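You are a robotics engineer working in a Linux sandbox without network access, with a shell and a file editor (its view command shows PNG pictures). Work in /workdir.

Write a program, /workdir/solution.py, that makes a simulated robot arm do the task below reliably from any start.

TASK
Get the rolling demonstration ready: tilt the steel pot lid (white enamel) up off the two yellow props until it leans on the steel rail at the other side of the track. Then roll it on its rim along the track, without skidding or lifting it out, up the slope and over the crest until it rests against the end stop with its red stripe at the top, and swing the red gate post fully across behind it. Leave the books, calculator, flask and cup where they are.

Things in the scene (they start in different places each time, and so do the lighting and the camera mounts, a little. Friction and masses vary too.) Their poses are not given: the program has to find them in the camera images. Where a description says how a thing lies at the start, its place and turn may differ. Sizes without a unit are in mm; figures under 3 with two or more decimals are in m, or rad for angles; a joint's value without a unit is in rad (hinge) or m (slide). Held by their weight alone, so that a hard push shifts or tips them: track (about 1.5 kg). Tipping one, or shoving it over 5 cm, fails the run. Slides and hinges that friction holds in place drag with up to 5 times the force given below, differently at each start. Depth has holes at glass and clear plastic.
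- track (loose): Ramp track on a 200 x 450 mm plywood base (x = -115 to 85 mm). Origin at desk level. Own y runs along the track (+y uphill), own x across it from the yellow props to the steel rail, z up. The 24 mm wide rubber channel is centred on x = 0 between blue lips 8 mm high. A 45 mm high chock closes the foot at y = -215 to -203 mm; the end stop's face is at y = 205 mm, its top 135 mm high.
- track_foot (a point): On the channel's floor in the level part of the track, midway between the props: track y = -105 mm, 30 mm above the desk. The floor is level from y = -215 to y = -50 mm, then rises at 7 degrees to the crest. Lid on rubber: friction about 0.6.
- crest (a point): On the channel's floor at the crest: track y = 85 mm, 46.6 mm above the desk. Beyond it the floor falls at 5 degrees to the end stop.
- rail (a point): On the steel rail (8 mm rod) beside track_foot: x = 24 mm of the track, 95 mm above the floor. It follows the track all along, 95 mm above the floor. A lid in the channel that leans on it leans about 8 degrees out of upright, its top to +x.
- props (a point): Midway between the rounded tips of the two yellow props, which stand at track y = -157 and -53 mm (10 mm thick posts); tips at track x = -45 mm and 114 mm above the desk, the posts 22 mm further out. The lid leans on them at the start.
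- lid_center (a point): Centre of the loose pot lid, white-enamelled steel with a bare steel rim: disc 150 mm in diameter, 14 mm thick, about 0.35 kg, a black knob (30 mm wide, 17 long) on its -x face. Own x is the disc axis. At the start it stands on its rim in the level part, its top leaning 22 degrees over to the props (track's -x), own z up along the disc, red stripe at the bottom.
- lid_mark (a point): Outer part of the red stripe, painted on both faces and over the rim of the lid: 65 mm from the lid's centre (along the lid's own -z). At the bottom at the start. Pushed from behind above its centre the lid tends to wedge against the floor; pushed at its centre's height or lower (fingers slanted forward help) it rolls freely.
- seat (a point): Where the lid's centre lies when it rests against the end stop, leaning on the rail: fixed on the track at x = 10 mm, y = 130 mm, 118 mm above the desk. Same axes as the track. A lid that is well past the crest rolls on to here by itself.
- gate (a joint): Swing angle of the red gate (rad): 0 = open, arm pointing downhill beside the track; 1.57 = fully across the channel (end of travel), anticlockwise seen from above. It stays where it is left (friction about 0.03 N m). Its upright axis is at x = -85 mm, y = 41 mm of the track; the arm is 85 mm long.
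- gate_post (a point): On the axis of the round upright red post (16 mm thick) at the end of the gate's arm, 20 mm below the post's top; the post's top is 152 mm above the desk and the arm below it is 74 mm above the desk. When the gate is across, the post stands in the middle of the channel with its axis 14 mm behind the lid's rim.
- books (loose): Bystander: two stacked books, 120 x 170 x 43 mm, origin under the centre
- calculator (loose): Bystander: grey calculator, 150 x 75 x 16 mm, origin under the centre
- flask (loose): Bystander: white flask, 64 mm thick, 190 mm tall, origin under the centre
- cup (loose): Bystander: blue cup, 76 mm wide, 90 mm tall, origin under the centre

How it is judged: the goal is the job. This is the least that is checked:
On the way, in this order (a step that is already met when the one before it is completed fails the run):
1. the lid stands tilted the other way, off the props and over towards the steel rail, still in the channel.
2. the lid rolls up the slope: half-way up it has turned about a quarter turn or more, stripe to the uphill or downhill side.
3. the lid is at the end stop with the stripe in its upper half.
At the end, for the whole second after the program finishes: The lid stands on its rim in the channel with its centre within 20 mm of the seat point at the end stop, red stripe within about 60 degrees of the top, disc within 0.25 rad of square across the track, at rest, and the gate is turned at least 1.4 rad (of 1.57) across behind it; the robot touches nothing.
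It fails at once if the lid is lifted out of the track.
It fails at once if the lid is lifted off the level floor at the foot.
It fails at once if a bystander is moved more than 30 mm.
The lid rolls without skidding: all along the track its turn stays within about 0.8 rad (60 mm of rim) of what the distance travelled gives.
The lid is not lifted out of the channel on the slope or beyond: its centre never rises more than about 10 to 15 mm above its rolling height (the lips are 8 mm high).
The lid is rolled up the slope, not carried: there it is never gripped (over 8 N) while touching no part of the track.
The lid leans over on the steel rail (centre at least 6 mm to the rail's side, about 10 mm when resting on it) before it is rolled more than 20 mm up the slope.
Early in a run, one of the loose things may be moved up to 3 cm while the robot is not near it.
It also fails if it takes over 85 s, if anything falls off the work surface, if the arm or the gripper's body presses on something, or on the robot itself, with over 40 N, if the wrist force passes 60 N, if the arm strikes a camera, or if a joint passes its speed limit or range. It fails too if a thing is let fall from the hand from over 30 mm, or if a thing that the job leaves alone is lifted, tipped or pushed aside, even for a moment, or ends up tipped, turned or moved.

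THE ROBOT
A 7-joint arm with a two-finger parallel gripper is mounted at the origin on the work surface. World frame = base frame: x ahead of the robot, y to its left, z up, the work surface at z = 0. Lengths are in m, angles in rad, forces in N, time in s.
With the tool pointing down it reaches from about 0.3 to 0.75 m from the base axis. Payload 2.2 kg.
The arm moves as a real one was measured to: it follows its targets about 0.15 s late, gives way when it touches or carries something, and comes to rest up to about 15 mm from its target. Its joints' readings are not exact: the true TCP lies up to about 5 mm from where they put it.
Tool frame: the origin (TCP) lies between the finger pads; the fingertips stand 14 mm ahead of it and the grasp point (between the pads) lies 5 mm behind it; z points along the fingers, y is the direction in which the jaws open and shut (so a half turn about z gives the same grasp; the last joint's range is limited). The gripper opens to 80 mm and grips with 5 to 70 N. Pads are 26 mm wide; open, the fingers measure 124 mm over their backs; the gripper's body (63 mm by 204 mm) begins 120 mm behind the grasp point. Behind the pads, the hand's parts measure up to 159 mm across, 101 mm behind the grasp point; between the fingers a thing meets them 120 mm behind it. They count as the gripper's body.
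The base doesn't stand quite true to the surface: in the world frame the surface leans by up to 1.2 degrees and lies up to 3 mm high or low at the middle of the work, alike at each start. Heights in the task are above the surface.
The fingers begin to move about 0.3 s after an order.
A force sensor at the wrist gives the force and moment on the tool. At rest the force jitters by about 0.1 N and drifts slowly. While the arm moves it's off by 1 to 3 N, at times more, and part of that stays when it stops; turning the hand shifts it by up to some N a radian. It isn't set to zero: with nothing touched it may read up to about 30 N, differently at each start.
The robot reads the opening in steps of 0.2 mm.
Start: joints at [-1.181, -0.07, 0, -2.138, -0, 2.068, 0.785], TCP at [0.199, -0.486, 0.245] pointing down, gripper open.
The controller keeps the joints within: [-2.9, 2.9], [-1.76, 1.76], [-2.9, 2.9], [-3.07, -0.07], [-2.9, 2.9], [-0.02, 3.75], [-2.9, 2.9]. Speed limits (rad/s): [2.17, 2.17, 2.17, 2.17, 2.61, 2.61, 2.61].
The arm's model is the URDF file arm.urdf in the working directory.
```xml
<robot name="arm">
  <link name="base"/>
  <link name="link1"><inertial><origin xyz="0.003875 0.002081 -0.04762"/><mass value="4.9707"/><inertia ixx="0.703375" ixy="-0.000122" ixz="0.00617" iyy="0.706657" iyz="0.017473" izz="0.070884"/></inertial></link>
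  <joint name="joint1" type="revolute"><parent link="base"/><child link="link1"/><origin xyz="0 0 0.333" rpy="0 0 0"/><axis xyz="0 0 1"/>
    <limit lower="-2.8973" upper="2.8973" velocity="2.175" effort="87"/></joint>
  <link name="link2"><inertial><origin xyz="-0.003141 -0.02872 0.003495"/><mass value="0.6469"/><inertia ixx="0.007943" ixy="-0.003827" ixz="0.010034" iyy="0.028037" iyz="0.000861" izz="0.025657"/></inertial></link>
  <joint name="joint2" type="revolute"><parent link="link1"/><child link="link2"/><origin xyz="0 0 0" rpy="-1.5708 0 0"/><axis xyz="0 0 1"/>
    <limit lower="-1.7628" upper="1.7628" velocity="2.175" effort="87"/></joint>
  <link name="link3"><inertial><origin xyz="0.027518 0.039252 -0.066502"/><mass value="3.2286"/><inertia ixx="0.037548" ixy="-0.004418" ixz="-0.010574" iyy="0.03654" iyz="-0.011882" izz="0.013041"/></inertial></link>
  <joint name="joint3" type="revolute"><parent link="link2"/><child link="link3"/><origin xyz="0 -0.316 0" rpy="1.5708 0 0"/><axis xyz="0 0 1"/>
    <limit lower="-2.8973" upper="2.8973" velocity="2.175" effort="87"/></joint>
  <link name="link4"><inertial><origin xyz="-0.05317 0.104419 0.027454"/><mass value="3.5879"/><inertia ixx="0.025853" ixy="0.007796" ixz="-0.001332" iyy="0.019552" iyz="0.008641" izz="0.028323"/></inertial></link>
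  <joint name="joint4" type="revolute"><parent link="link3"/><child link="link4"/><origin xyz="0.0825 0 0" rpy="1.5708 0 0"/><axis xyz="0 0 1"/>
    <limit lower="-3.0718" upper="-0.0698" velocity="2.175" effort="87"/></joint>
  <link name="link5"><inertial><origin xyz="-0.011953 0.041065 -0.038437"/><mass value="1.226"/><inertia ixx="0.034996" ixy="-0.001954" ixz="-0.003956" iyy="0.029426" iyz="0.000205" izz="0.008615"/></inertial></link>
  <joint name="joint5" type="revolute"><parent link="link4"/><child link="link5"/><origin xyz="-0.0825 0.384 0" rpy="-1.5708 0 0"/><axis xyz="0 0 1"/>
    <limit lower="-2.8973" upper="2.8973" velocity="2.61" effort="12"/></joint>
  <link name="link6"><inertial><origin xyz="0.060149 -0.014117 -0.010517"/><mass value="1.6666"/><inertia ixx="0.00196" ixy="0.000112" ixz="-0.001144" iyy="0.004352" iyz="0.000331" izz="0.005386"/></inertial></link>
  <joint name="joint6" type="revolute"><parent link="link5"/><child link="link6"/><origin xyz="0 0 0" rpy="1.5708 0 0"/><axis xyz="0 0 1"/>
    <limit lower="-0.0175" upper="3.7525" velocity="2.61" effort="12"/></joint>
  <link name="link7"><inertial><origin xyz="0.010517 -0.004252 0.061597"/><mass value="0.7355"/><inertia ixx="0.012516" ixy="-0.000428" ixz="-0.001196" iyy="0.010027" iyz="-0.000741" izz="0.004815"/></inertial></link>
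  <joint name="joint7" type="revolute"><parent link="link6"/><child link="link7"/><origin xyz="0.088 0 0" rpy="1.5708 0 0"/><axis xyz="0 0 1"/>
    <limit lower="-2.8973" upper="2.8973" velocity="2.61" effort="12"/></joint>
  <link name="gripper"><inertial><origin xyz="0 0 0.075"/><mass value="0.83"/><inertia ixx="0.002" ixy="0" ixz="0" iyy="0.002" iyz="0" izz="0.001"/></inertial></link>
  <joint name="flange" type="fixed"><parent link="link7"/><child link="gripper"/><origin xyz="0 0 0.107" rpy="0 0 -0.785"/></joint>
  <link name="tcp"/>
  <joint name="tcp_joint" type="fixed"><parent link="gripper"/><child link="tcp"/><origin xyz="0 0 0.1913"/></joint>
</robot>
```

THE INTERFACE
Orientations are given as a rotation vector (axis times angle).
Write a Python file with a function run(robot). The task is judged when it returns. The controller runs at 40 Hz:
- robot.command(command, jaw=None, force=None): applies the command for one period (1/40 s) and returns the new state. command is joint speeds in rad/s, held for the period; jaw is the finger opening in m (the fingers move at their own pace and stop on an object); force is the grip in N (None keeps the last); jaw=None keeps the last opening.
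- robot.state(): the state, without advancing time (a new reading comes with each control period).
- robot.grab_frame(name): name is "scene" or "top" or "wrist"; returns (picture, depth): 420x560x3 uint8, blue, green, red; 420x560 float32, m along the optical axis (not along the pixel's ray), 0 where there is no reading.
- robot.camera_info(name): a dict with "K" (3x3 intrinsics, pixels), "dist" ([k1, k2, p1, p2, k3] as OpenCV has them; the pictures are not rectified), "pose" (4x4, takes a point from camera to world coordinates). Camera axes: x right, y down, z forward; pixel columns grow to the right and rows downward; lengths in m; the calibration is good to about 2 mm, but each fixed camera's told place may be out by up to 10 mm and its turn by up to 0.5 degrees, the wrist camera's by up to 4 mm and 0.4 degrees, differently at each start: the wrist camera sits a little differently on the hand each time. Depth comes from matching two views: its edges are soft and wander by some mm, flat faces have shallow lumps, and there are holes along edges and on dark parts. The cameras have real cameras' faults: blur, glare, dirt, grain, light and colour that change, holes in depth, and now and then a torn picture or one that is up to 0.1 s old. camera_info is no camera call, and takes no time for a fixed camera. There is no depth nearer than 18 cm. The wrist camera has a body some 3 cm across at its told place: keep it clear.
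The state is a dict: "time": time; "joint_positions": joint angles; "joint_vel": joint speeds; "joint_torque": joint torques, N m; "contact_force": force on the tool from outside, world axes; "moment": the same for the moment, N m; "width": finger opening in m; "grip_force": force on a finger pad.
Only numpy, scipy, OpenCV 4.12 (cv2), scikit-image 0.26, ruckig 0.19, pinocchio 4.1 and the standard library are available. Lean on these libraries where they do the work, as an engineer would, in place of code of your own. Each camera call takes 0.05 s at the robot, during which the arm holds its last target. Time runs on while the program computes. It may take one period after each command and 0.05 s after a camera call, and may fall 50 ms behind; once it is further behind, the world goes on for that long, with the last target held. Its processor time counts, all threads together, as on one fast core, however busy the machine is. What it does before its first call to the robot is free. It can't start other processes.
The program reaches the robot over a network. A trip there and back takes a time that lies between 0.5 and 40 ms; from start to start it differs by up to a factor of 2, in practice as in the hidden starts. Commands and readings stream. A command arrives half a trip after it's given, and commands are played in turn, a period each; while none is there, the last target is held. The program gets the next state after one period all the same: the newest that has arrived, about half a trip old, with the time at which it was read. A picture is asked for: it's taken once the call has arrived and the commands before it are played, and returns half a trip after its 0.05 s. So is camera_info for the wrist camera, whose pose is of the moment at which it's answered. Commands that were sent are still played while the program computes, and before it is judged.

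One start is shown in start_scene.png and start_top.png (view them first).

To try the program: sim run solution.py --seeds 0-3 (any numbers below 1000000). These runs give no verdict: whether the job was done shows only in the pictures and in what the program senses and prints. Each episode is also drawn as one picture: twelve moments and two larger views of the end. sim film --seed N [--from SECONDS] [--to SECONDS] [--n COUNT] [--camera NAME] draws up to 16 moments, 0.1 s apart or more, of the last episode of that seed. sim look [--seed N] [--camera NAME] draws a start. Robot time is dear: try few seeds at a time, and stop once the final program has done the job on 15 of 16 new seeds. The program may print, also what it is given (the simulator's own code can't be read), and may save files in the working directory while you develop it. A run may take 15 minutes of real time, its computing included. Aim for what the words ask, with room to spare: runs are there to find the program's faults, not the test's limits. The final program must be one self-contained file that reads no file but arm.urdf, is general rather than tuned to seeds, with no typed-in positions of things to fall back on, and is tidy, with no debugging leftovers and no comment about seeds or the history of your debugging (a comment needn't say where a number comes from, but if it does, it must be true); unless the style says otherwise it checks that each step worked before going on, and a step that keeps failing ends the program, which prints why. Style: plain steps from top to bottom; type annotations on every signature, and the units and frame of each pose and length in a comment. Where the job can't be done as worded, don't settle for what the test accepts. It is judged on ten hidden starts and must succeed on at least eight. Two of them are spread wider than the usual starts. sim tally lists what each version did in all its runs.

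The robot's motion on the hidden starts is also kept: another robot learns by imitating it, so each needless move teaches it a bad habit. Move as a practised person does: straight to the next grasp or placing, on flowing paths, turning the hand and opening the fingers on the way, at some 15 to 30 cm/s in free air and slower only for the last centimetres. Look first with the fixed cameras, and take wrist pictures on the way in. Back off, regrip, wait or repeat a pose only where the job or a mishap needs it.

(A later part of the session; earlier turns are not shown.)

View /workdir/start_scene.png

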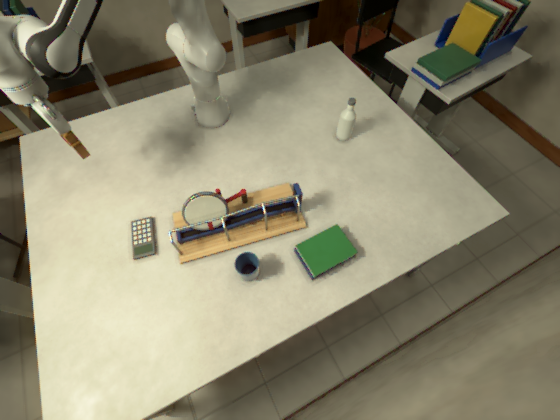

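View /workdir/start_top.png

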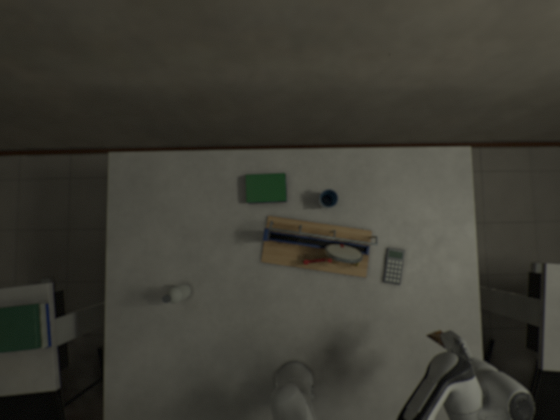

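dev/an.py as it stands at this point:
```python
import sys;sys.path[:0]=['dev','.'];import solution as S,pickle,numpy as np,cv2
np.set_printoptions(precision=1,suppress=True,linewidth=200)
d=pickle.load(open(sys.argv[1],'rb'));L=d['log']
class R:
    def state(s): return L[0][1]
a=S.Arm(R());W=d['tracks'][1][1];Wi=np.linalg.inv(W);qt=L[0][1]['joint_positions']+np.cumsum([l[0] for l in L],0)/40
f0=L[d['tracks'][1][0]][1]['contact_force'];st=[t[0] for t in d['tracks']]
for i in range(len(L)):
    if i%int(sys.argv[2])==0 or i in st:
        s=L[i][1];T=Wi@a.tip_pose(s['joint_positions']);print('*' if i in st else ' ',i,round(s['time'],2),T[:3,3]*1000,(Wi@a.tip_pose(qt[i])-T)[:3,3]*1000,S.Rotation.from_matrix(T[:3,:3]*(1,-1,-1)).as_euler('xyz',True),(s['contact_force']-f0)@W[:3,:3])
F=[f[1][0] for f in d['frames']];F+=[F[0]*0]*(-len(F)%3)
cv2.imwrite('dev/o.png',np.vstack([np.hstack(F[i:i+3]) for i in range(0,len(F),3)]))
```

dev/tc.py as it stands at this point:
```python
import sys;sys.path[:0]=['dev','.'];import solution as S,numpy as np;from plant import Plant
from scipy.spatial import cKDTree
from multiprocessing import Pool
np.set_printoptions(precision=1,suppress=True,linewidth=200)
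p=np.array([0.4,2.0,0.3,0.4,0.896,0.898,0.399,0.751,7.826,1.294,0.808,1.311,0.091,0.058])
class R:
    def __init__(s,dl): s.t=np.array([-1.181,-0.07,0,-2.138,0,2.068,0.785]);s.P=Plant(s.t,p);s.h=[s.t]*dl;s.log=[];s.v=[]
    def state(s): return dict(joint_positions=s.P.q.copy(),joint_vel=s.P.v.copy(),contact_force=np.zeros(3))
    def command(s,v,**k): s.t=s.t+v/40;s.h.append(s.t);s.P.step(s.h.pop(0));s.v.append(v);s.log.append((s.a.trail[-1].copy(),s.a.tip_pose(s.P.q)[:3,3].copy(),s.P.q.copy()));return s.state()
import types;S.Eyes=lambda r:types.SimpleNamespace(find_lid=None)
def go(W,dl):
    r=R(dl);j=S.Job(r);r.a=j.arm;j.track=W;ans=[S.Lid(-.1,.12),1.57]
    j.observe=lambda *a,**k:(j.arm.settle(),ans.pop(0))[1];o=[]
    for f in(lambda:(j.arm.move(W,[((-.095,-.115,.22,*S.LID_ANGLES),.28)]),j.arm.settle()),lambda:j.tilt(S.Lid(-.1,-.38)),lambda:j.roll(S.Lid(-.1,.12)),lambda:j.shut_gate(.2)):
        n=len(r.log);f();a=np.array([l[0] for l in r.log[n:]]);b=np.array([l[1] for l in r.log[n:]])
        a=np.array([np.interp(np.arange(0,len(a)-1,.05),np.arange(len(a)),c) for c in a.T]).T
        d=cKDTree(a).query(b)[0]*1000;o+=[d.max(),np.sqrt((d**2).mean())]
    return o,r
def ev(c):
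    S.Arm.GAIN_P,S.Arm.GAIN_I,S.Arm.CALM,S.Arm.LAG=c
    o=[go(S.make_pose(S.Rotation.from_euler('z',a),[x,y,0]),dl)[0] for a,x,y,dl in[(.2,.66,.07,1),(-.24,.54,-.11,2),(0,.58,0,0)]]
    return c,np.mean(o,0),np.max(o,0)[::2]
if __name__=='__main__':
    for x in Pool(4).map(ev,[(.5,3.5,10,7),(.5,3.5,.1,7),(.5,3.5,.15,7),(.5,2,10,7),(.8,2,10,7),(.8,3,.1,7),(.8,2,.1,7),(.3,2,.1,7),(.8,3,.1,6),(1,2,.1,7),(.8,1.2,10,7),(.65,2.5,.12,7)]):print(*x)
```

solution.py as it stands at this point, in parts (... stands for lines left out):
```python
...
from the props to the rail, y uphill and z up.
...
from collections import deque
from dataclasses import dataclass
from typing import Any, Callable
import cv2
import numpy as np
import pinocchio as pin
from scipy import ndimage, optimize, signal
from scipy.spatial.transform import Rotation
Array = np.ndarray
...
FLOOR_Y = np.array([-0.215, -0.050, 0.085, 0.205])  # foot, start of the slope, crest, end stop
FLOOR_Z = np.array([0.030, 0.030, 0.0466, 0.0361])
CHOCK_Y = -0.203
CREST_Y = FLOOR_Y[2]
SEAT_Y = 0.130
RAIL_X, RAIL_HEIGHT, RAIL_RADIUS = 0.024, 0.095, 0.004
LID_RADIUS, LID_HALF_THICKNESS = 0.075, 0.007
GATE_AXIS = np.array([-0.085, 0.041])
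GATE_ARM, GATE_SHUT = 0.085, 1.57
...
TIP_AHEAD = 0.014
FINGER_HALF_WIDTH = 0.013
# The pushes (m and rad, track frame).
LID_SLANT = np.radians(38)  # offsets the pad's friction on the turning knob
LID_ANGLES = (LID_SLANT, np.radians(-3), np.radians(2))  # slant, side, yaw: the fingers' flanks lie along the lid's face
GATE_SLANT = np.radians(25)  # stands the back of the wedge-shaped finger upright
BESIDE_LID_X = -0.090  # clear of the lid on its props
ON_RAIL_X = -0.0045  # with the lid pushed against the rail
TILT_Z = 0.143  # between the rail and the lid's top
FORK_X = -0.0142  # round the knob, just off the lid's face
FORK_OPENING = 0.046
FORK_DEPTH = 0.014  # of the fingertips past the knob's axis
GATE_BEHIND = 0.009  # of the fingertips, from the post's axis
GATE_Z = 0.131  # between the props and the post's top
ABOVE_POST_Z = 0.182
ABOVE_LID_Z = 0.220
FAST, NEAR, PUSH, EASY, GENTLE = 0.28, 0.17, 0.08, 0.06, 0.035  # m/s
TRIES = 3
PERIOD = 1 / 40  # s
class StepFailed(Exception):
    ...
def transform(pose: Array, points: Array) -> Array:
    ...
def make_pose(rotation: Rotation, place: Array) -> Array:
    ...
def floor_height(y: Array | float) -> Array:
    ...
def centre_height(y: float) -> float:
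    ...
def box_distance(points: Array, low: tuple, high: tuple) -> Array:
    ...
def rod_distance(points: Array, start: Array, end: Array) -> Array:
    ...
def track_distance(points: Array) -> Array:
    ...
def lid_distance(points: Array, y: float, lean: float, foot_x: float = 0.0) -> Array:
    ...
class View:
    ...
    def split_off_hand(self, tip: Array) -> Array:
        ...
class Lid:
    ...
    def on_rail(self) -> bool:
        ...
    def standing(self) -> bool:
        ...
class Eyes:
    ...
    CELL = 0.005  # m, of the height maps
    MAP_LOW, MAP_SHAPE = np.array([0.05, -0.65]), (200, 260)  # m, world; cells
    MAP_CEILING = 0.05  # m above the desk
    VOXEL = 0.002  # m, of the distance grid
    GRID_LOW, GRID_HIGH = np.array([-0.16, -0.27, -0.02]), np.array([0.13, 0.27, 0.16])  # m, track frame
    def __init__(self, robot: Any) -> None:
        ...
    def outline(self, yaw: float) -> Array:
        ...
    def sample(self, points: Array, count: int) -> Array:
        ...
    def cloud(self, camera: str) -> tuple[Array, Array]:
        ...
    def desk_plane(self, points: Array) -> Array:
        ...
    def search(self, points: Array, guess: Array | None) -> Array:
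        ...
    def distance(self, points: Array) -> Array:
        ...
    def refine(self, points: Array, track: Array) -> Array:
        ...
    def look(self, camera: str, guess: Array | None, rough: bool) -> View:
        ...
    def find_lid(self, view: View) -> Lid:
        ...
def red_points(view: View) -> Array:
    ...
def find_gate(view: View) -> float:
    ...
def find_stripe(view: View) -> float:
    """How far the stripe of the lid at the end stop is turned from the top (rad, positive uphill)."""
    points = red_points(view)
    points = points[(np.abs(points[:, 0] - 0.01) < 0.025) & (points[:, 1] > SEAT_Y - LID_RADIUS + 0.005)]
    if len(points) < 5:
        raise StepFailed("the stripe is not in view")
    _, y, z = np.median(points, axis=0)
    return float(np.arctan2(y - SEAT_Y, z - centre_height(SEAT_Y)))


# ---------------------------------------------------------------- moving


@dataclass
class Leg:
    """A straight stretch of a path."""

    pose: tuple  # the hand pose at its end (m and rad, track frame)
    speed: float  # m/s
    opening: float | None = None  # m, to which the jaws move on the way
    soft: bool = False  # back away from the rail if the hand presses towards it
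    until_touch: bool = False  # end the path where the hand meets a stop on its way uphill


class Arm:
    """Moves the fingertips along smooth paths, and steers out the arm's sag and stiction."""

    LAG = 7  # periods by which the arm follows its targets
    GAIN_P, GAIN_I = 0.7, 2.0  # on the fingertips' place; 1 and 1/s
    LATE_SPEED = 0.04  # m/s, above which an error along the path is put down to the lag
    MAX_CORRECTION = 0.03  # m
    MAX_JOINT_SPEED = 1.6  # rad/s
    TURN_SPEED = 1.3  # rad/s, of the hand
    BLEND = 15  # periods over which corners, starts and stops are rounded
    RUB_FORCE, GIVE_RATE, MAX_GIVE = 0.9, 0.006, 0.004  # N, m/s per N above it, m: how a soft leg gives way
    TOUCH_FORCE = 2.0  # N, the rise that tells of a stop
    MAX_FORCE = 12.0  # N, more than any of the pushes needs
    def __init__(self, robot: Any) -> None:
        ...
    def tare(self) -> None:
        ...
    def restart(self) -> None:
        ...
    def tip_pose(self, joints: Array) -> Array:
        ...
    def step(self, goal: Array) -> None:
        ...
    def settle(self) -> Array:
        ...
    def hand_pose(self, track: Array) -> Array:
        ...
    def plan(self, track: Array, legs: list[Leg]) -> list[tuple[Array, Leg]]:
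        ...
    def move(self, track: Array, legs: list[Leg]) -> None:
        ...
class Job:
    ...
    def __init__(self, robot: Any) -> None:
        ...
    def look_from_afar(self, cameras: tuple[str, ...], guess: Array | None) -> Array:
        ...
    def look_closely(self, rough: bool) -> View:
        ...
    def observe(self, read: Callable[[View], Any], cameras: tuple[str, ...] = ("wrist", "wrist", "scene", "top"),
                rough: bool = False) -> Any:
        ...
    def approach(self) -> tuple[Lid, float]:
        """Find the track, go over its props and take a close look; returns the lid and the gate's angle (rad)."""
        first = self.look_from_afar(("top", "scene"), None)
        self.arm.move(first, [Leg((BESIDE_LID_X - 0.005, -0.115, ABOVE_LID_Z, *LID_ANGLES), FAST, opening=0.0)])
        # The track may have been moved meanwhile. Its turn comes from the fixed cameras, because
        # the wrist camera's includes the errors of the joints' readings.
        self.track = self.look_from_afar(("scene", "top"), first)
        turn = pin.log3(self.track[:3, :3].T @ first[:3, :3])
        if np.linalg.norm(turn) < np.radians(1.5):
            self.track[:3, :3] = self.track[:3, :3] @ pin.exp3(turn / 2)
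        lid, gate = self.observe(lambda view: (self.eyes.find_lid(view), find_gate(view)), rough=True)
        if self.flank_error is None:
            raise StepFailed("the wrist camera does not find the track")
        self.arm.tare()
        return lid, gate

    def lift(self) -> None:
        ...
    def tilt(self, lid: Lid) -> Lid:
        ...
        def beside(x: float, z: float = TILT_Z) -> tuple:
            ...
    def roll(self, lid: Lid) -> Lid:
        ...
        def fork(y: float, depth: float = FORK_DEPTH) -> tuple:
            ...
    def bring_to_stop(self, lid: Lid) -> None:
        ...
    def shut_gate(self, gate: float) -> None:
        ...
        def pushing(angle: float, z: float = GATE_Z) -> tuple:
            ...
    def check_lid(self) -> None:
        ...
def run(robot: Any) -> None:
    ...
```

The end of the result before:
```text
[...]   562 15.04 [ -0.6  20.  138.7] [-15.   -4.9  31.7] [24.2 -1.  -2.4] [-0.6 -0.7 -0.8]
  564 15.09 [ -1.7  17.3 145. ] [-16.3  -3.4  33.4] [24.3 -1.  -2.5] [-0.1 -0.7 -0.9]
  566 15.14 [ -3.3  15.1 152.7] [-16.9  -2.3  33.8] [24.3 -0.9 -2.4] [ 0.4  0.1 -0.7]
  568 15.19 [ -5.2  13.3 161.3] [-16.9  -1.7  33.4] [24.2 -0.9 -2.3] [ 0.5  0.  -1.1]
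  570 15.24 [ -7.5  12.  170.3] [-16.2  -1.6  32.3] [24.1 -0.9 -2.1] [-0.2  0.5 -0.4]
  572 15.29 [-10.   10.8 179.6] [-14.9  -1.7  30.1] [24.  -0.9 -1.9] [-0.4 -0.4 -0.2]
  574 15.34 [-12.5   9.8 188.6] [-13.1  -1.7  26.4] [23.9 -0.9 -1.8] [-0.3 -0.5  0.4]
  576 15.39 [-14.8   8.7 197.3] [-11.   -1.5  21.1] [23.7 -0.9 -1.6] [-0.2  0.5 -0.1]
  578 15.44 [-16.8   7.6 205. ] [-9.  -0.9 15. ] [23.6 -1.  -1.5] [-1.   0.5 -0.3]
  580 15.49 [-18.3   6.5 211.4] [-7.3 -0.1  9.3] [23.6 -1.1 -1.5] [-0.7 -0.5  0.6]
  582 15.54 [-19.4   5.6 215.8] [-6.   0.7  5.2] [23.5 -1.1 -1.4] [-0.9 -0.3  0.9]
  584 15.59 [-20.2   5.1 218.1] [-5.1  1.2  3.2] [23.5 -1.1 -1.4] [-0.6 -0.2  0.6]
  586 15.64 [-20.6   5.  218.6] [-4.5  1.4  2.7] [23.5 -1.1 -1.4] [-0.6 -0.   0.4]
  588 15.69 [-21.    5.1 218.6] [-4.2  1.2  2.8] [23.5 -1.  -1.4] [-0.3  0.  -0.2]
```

```bash
cd /workdir; sed -i 's/FORK_X = -0.0142 /FORK_X = -0.0139 /; s/MAX_GIVE = 0.9, 0.006/MAX_GIVE = 1.4, 0.006/' solution.py
cat > dev/reach.py <<'E'
import sys;sys.path[:0]=['dev','.'];from tc import *
np.set_printoptions(precision=2)
def f(c):
    a,x,y=c;o,r=go(S.make_pose(S.Rotation.from_euler('z',a),[x,y,0]),1);q=np.array([l[2] for l in r.log]);m=r.a.model
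    return c,np.minimum(q-m.lowerPositionLimit,m.upperPositionLimit-q).min(0),abs(np.array(r.v)).max().round(2),np.array(o[::2])
for x in Pool(4).map(f,[(a,x,y) for a in(-.45,.45) for x in(.44,.72) for y in(-.2,.18)]):print(*x)
E
OMP_NUM_THREADS=1 python dev/reach.py
cat > dev/mv.py <<'E'
import sys;sys.path[:0]=['dev','.'];import pickle,numpy as np,glob
np.set_printoptions(precision=0,suppress=True)
for f in glob.glob('dev/r_*'):
    d=pickle.load(open(f,'rb'));T=[t[1] for t in d['tracks']];print(f,[(np.linalg.inv(a)@b)[:2,3]*1e3 for a,b in zip(T,T[1:])],'%.1f'%np.degrees(np.arctan2(*(T[0].T@T[1])[[1,0],0])),[round(d['log'][t[0]][1]['time'],1) for t in d['tracks']])
E
python dev/mv.py
```

```text
dev/r_a35e64c4.pkl [array([-9., -7.]), array([-0., -0.]), array([-0.,  0.]), array([-0.,  0.])] -0.1 [0.4, 3.2, 5.5, 10.5, 14.7]
dev/r_39ef4363.pkl [array([0., 4.]), array([-0.,  0.]), array([0., 0.]), array([0., 0.])] 0.3 [0.4, 2.9, 5.3, 10.6, 14.6]
dev/r_9aa39ad4.pkl [array([ 1., -0.]), array([ 0., -0.]), array([-0., -0.]), array([-0., -0.])] -0.1 [0.4, 3.2, 5.6, 10.7, 14.7]
dev/r_8fb6b5f5.pkl [array([-5., -3.]), array([ 0., -3.]), array([4., 2.]), array([-0., -0.])] 1.4 [0.4, 2.6, 4.9, 10.9, 14.5]
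dev/r_d40b50ce.pkl [array([0., 1.]), array([-0.,  0.]), array([0., 0.]), array([0., 0.])] -0.0 [0.4, 3.5, 5.8, 11.1, 15.4]
dev/r_75d642e4.pkl [array([7., 1.]), array([ 0., -0.]), array([-0.,  0.]), array([-0.,  0.])] 0.2 [0.4, 2.9, 5.1, 10.3, 14.3]
dev/r_b9384d6d.pkl [array([-1., -3.]), array([ 0., -0.]), array([0., 0.]), array([0., 0.])] 0.2 [0.4, 3.0, 5.3, 10.6, 14.8]
dev/r_c0f85c36.pkl [array([  1., -14.]), array([-1., -2.]), array([6., 1.]), array([0., 0.])] 1.1 [0.4, 3.4, 5.8, 13.3, 16.9]
dev/r_6e5cb141.pkl [array([2., 1.]), array([ 0., -1.]), array([0., 0.]), array([0., 0.])] 0.3 [0.4, 2.7, 5.0, 10.2, 14.4]
dev/r_ccb14c16.pkl [array([-11.,  -6.]), array([-0., -0.]), array([0., 0.]), array([0., 0.])] 0.3 [0.4, 3.2, 5.5, 10.6, 15.0]
multiprocessing.pool.RemoteTraceback: 
"""
Traceback (most recent call last):
  File "/workdir/dev/reach.py", line 4, in f
    a,x,y=c;o,r=go(S.make_pose(S.Rotation.from_euler('z',a),[x,y,0]),1);q=np.array([l[2] for l in r.log]);m=r.a.model
                ~~^^^^^^^^^^^^^^^^^^^^^^^^^^^^^^^^^^^^^^^^^^^^^^^^^^^^^
  File "/workdir/dev/tc.py", line 15, in go
    n=len(r.log);f();a=np.array([l[0] for l in r.log[n:]]);b=np.array([l[1] for l in r.log[n:]])
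                 ~^^
  File "/workdir/dev/tc.py", line 14, in <lambda>
    for f in(lambda:(j.arm.move(W,[((-.095,-.115,.22,*S.LID_ANGLES),.28)]),j.arm.settle()),lambda:j.tilt(S.Lid(-.1,-.38)),lambda:j.roll(S.Lid(-.1,.12)),lambda:j.shut_gate(.2)):
                     ~~~~~~~~~~^^^^^^^^^^^^^^^^^^^^^^^^^^^^^^^^^^^^^^^^^^^
  File "/workdir/solution.py", line 430, in move
    for (x, y, z, slant, side, yaw), leg in self.plan(track, legs):
                                            ~~~~~~~~~^^^^^^^^^^^^^
  File "/workdir/solution.py", line 413, in plan
    poses = np.array([self.hand_pose(track)] + [leg.pose for leg in legs])
                                                ^^^^^^^^
AttributeError: 'tuple' object has no attribute 'pose'
"""

The above exception was the direct cause of the following exception:

Traceback (most recent call last):
  File "/workdir/dev/reach.py", line 6, in <module>
    for x in Pool(4).map(f,[(a,x,y) for a in(-.45,.45) for x in(.44,.72) for y in(-.2,.18)]):print(*x)
             ~~~~~~~~~~~^^^^^^^^^^^^^^^^^^^^^^^^^^^^^^^^^^^^^^^^^^^^^^^^^^^^^^^^^^^^^^^^^^^^
AttributeError: 'tuple' object has no attribute 'pose'
```

```bash
cd /workdir; sed -i 's/Leg((BESIDE_LID_X - 0.005, -0.115/Leg((BESIDE_LID_X + 0.005, -0.115/' solution.py; sed -i 's/\[((-.095,-.115,.22,\*S.LID_ANGLES),.28)\]/[S.Leg((-.085,-.115,.22,*S.LID_ANGLES),.28)]/; s/ans=\[S.Lid(-.1,.12),1.57\]/ans=[S.Lid(-.1,.12),S.Lid(.13,.12),1.57]/' dev/tc.py; OMP_NUM_THREADS=1 python dev/reach.py
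cat > dev/fault.txt <<'E'
_run2=run
def run(robot):
    ci=_W.camera_info; n=[0]
    def camera_info(s,name):
        i=ci(s,name)
        if n[0]==0:
            n[0]=1; i=dict(i); i['pose']=i['pose'].copy(); k=_z.crc32(s.frames[0][1][0].tobytes())%2
            i['pose'][:2,3]+=(0.035,0.015) if k else (-0.035,-0.015); print('offset',k)
        return i
    _W.camera_info=camera_info
    roll=Job.roll; c=[0]
    def r(self,lid):
        global FORK_DEPTH
        c[0]+=1; FORK_DEPTH=-0.025 if c[0]==1 else 0.014
        return roll(self,lid)
    Job.roll=r
    _run2(robot)
E
cat solution.py dev/wrap.txt dev/fault.txt > dev/try.py; sim run dev/try.py --seeds 10-11 | tee dev/out.txt
```

```text
(-0.45, 0.44, -0.2) [1.72 1.08 2.51 0.1  1.95 1.15 1.92] 1.29 [6.59 6.82 4.8  7.57]
(-0.45, 0.44, 0.18) [1.72 0.72 1.73 0.03 1.54 1.   0.69] 1.6 [ 7.07  3.96  8.73 24.72]
(-0.45, 0.72, -0.2) [1.72 0.86 2.53 0.81 2.29 0.97 1.31] 1.6 [ 4.13  6.69  7.7  10.5 ]
(-0.45, 0.72, 0.18) [1.72 0.95 2.41 0.6  2.08 0.89 0.08] 1.6 [ 8.49  4.81 10.28 23.6 ]
(0.45, 0.44, -0.2) [1.72 0.92 2.53 0.7  2.38 1.22 2.11] 1.34 [9.91 4.97 3.04 8.81]
(0.45, 0.44, 0.18) [1.72 1.05 2.17 0.15 1.82 1.33 2.11] 1.12 [6.67 7.33 3.57 8.08]
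(0.45, 0.72, -0.2) [ 0.01  0.06  0.01 -0.02  0.02  0.06  0.03] 1.6 [ 269.84  996.73  981.02 1019.18]
(0.45, 0.72, 0.18) [ 1.72  0.09  2.2  -0.02  2.55  1.02  1.57] 1.6 [ 29.09 145.51 154.22 235.46]
seed 10: ran (11.96 s, 0.68 s of it while the program computed)
  peaks (forces smoothed over 0.04 s; joint_speed as a share of its limit): {'wrist_N': 16.86, 'joint_speed': 0.24}
  printed:
    offset 1
      shift [-2.  -9.9  1. ] wrist turn [ 0.  -0.8  1.7] flank -1.7
      [wrist] lid y -115 lean -22.1
      gate 0.18
      shift [ 0.1  0.8 -0.3] wrist turn [-0.  -0.8  1.4] flank -1.7
      [wrist] lid y -115 lean 7.3
    The hand met more force than a push needs, and stopped.
      [scene] lid y 52 lean 10.3
    The hand met more force than a push needs, and stopped.
      [scene] lid y 45 lean 2.5
    Stopped: the lid stays at y = 0.045 m, leaning 2 degrees.
    /workdir/dev/r_84d75ec5.pkl
seed 11: ran (11.97 s, 0.7 s of it while the program computed)
  peaks (forces smoothed over 0.04 s; joint_speed as a share of its limit): {'wrist_N': 16.09, 'joint_speed': 0.26}
  printed:
    offset 1
      shift [ 2.9  4.1 -3.7] wrist turn [-0.2 -0.8  1. ] flank -2.5
      [wrist] lid y -117 lean -21.9
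      gate 0.07
      shift [ 0.5 -0.4 -0. ] wrist turn [-0.4 -0.9  1. ] flank -2.5
      [wrist] lid y -116 lean 7.4
    The hand met more force than a push needs, and stopped.
      [scene] lid y 60 lean 3.4
    The hand met more force than a push needs, and stopped.
      [scene] lid y 48 lean 0.5
    Stopped: the lid stays at y = 0.048 m, leaning 0 degrees.
    /workdir/dev/r_33720bff.pkl
seed 10 drawn, picture: /workdir/pics/film_24_10.png
seed 11 drawn, picture: /workdir/pics/film_24_11.png
2 run
```

```bash
cd /workdir; python dev/an.py dev/r_84d75ec5.pkl 4 | tail -50; sim film --seed 10 --from 7 --to 11.5 --n 12 --camera wrist; python - <<'E'
import pickle,glob,numpy as np
for f in glob.glob('dev/r_*'):
    W=pickle.load(open(f,'rb'))['tracks'][1][1];print(W[:2,3].round(3),np.arctan2(W[1,0],W[0,0]).round(2))
E
```

View /workdir/pics/part_5_10.png

```text
  192 5.47 [  -4.1 -113.5  143.7] [ 2.3 -1.  -2.2] [38.4  2.4  2.1] [ 0.2  0.2 -0.1]
* 194 5.66 [  -4.2 -113.4  143.4] [ 2.4 -1.3 -1.7] [38.4  2.4  2.2] [-0.3  0.3  0. ]
  196 5.71 [  -4.2 -113.4  143.4] [ 2.4 -1.6 -1.5] [38.4  2.4  2.2] [0.  0.1 0.1]
  200 5.81 [  -4.2 -113.4  143.4] [ 2.1 -2.6 -1.6] [38.4  2.4  2.2] [-0.2  0.2  0.1]
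  204 5.91 [  -4.1 -113.4  143.4] [ 1.  -5.6 -2. ] [38.4  2.4  2.2] [-0.3  0.2 -0. ]
  208 6.01 [  -4.1 -113.6  143.4] [ -0.9 -10.9  -2.6] [38.4  2.4  2.1] [-0.4  0.8 -0. ]
  212 6.11 [  -4.5 -116.5  142.9] [ -2.7 -13.9  -2.7] [38.3  2.5  2. ] [-0.   0.3 -0.2]
  216 6.21 [  -5.3 -123.2  141.9] [ -4.7 -12.6  -2. ] [38.   2.6  1.6] [-0.4  0.1 -0.5]
  220 6.31 [  -6.1 -130.8  140.7] [-6.9 -8.4 -2. ] [37.7  2.7  1. ] [ 0.4 -0.5 -0.9]
  224 6.41 [  -7.  -137.   139.7] [-8.6 -1.2 -4.4] [37.6  2.7  0.7] [ 0.1 -0.4  0.1]
  228 6.51 [  -9.  -139.1  138.1] [-8.   5.  -8.3] [37.6  2.8  0.6] [ 0.5 -0.8  0.3]
  232 6.61 [ -13.4 -137.2  134.7] [-2.7  8.1 -9.8] [37.8  3.2  0.9] [-0.2 -0.3  0.4]
  236 6.71 [ -18.2 -133.2  130.5] [ 5.4  9.9 -7.5] [38.1  3.7  1.3] [ 0.2 -0.7 -0. ]
  240 6.81 [ -19.5 -127.8  127. ] [ 9.8 10.5 -5.1] [38.2  4.   1.8] [ 0.1 -0.3  0.1]
  244 6.91 [ -18.  -121.8  124.2] [ 9.1 11.4 -1.8] [38.1  3.9  2.4] [-0.1 -0.1 -0.1]
  248 7.01 [ -16.5 -115.5  122.9] [ 7.3 12.5  0.9] [37.9  3.6  3. ] [ 0.1  0.  -0.6]
  252 7.11 [ -15.3 -109.4  123.1] [ 5.6 14.4  1.2] [37.9  3.6  3.4] [-0.2 -0.6 -0.6]
  256 7.21 [ -14.  -101.9  124. ] [ 3.8 15.1  0.1] [38.1  3.6  3.6] [ 0.5 -0.6 -0.4]
  260 7.31 [-13.1 -93.5 124.2] [ 2.1 14.7 -0.4] [38.3  3.6  3.7] [ 0.4 -0.9  1. ]
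  264 7.41 [-13.1 -84.9 123.2] [ 1.6 14.1  1.1] [38.4  3.7  3.8] [-0.2  0.2  0.3]
  268 7.51 [-13.4 -76.2 121.8] [ 1.9 13.3  4. ] [38.5  3.8  3.9] [-0.1 -0.1  0.2]
  272 7.61 [-13.2 -68.1 121.7] [ 1.7 13.1  6.1] [38.6  3.8  3.9] [-0.2  0.1 -0.3]
  276 7.71 [-12.8 -60.1 123.2] [ 1.  13.   5.7] [38.7  3.8  4. ] [ 0.2 -0.4  0. ]
  280 7.81 [-12.6 -52.2 125.5] [ 0.4 13.1  3.9] [38.7  3.8  4. ] [ 0.4  0.1 -0.1]
  284 7.91 [-13.  -44.6 127. ] [ 0.6 13.6  2.7] [38.6  3.8  3.9] [-0.1 -1.3  0.6]
  288 8.01 [-13.3 -37.2 127.9] [ 1.1 14.2  2.6] [38.5  3.7  3.9] [-0.2 -1.7  1.2]
  292 8.11 [-13.3 -29.5 129.2] [ 1.  14.6  2.1] [38.5  3.7  3.9] [-0.8 -1.   2.4]
  296 8.21 [-13.  -21.6 130.9] [ 0.5 14.8  0.9] [38.5  3.7  3.8] [-0.8 -1.7  2.9]
  300 8.31 [-13.  -13.4 132.4] [ 0.1 14.7 -0.3] [38.6  3.7  3.8] [-0.1 -1.8  4.6]
  304 8.41 [-13.3  -5.1 133.6] [ 0.5 14.4 -0.9] [38.6  3.7  3.8] [-1.2 -1.7  4.4]
  308 8.51 [-13.8   3.1 134.7] [ 1.2 14.2 -1.5] [38.6  3.7  3.8] [-0.2 -2.5  5. ]
  312 8.61 [-13.8  11.2 136. ] [ 1.3 14.1 -2.4] [38.7  3.7  3.8] [-1.3 -2.2  6.7]
  316 8.71 [-13.5  19.1 137.3] [ 0.9 14.2 -3.4] [38.7  3.6  3.8] [-1.  -1.9  5.9]
  320 8.81 [-13.4  27.4 138.3] [ 0.6 14.  -4. ] [38.7  3.6  3.8] [-1.1 -2.6  5.9]
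  324 8.91 [-13.7  35.8 139.1] [ 0.8 13.5 -4.2] [38.8  3.7  3.8] [-1.9 -2.   7. ]
  328 9.01 [-13.8  44.  140. ] [ 0.9 13.2 -4.5] [38.8  3.7  3.8] [-1.2 -1.7  7.8]
  332 9.11 [-13.8  52.1 141. ] [ 0.9 13.  -5. ] [38.8  3.6  3.8] [-0.8 -2.2  7.7]
  336 9.21 [-14.   60.1 141.8] [ 0.9 12.3 -5.7] [38.8  3.6  3.8] [-1.2 -1.9  7.3]
  340 9.31 [-14.2  68.3 143.4] [ 1.4 10.4 -8. ] [38.9  3.6  3.8] [-1.4 -2.3  9.1]
  344 9.41 [-14.1  75.2 144.6] [  1.3   9.3 -11.3] [38.9  3.5  3.7] [-1.3 -2.1  9.9]
  348 9.67 [-14.7  88.6 146.7] [  1.9  -1.3 -14.4] [39.   3.4  3.6] [-2.  -1.1 13.9]
* 350 9.72 [-14.7  88.9 146.8] [  2.   -6.4 -12.9] [39.   3.4  3.6] [-2.1 -1.4 13.8]
  352 9.77 [-14.6  88.9 146.8] [  1.9 -11.8 -10.1] [39.   3.4  3.6] [-2.2 -1.8 13.8]
  356 9.87 [-13.9  87.2 146.7] [  0.4 -15.8  -6. ] [39.   3.4  3.4] [-3.7  0.1 15. ]
  360 9.97 [-10.6  80.6 147.1] [ -5.8 -12.2  -2.6] [38.9  3.3  2.6] [-2.  -0.7 10.6]
  364 10.07 [ -8.3  73.2 147. ] [-13.7  -7.    2.5] [39.   3.3  2.1] [-2.  -3.   7.2]
  368 10.17 [ -9.5  69.7 146.8] [-17.8  -7.3  12.3] [39.1  3.4  2.1] [ 0.1 -0.8  3. ]
  372 10.42 [-18.1  65.3 156.4] [-10.2  -3.9   6. ] [39.1  3.3  2.6] [ 0.4 -0.5 -0.1]
  376 10.52 [-19.7  64.2 159.5] [-8.6 -2.8  2.9] [38.8  3.1  2.6] [ 0.1 -0.   0.2]
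  380 10.62 [-21.1  63.8 159.5] [-7.2 -2.4  2.9] [38.7  3.1  2.6] [-0.  -0.1 -0.1]
picture: /workdir/pics/part_5_10.png
[0.628 0.003] -0.21
[ 0.528 -0.051] -0.01
[0.523 0.048] -0.18
[ 0.584 -0.072] 0.04
[0.568 0.052] -0.14
[ 0.537 -0.12 ] -0.22
[0.602 0.153] 0.14
[0.515 0.007] -0.21
[ 0.623 -0.079] -0.11
[0.669 0.067] 0.25
[ 0.515 -0.046] -0.06
[0.573 0.036] 0.14
```

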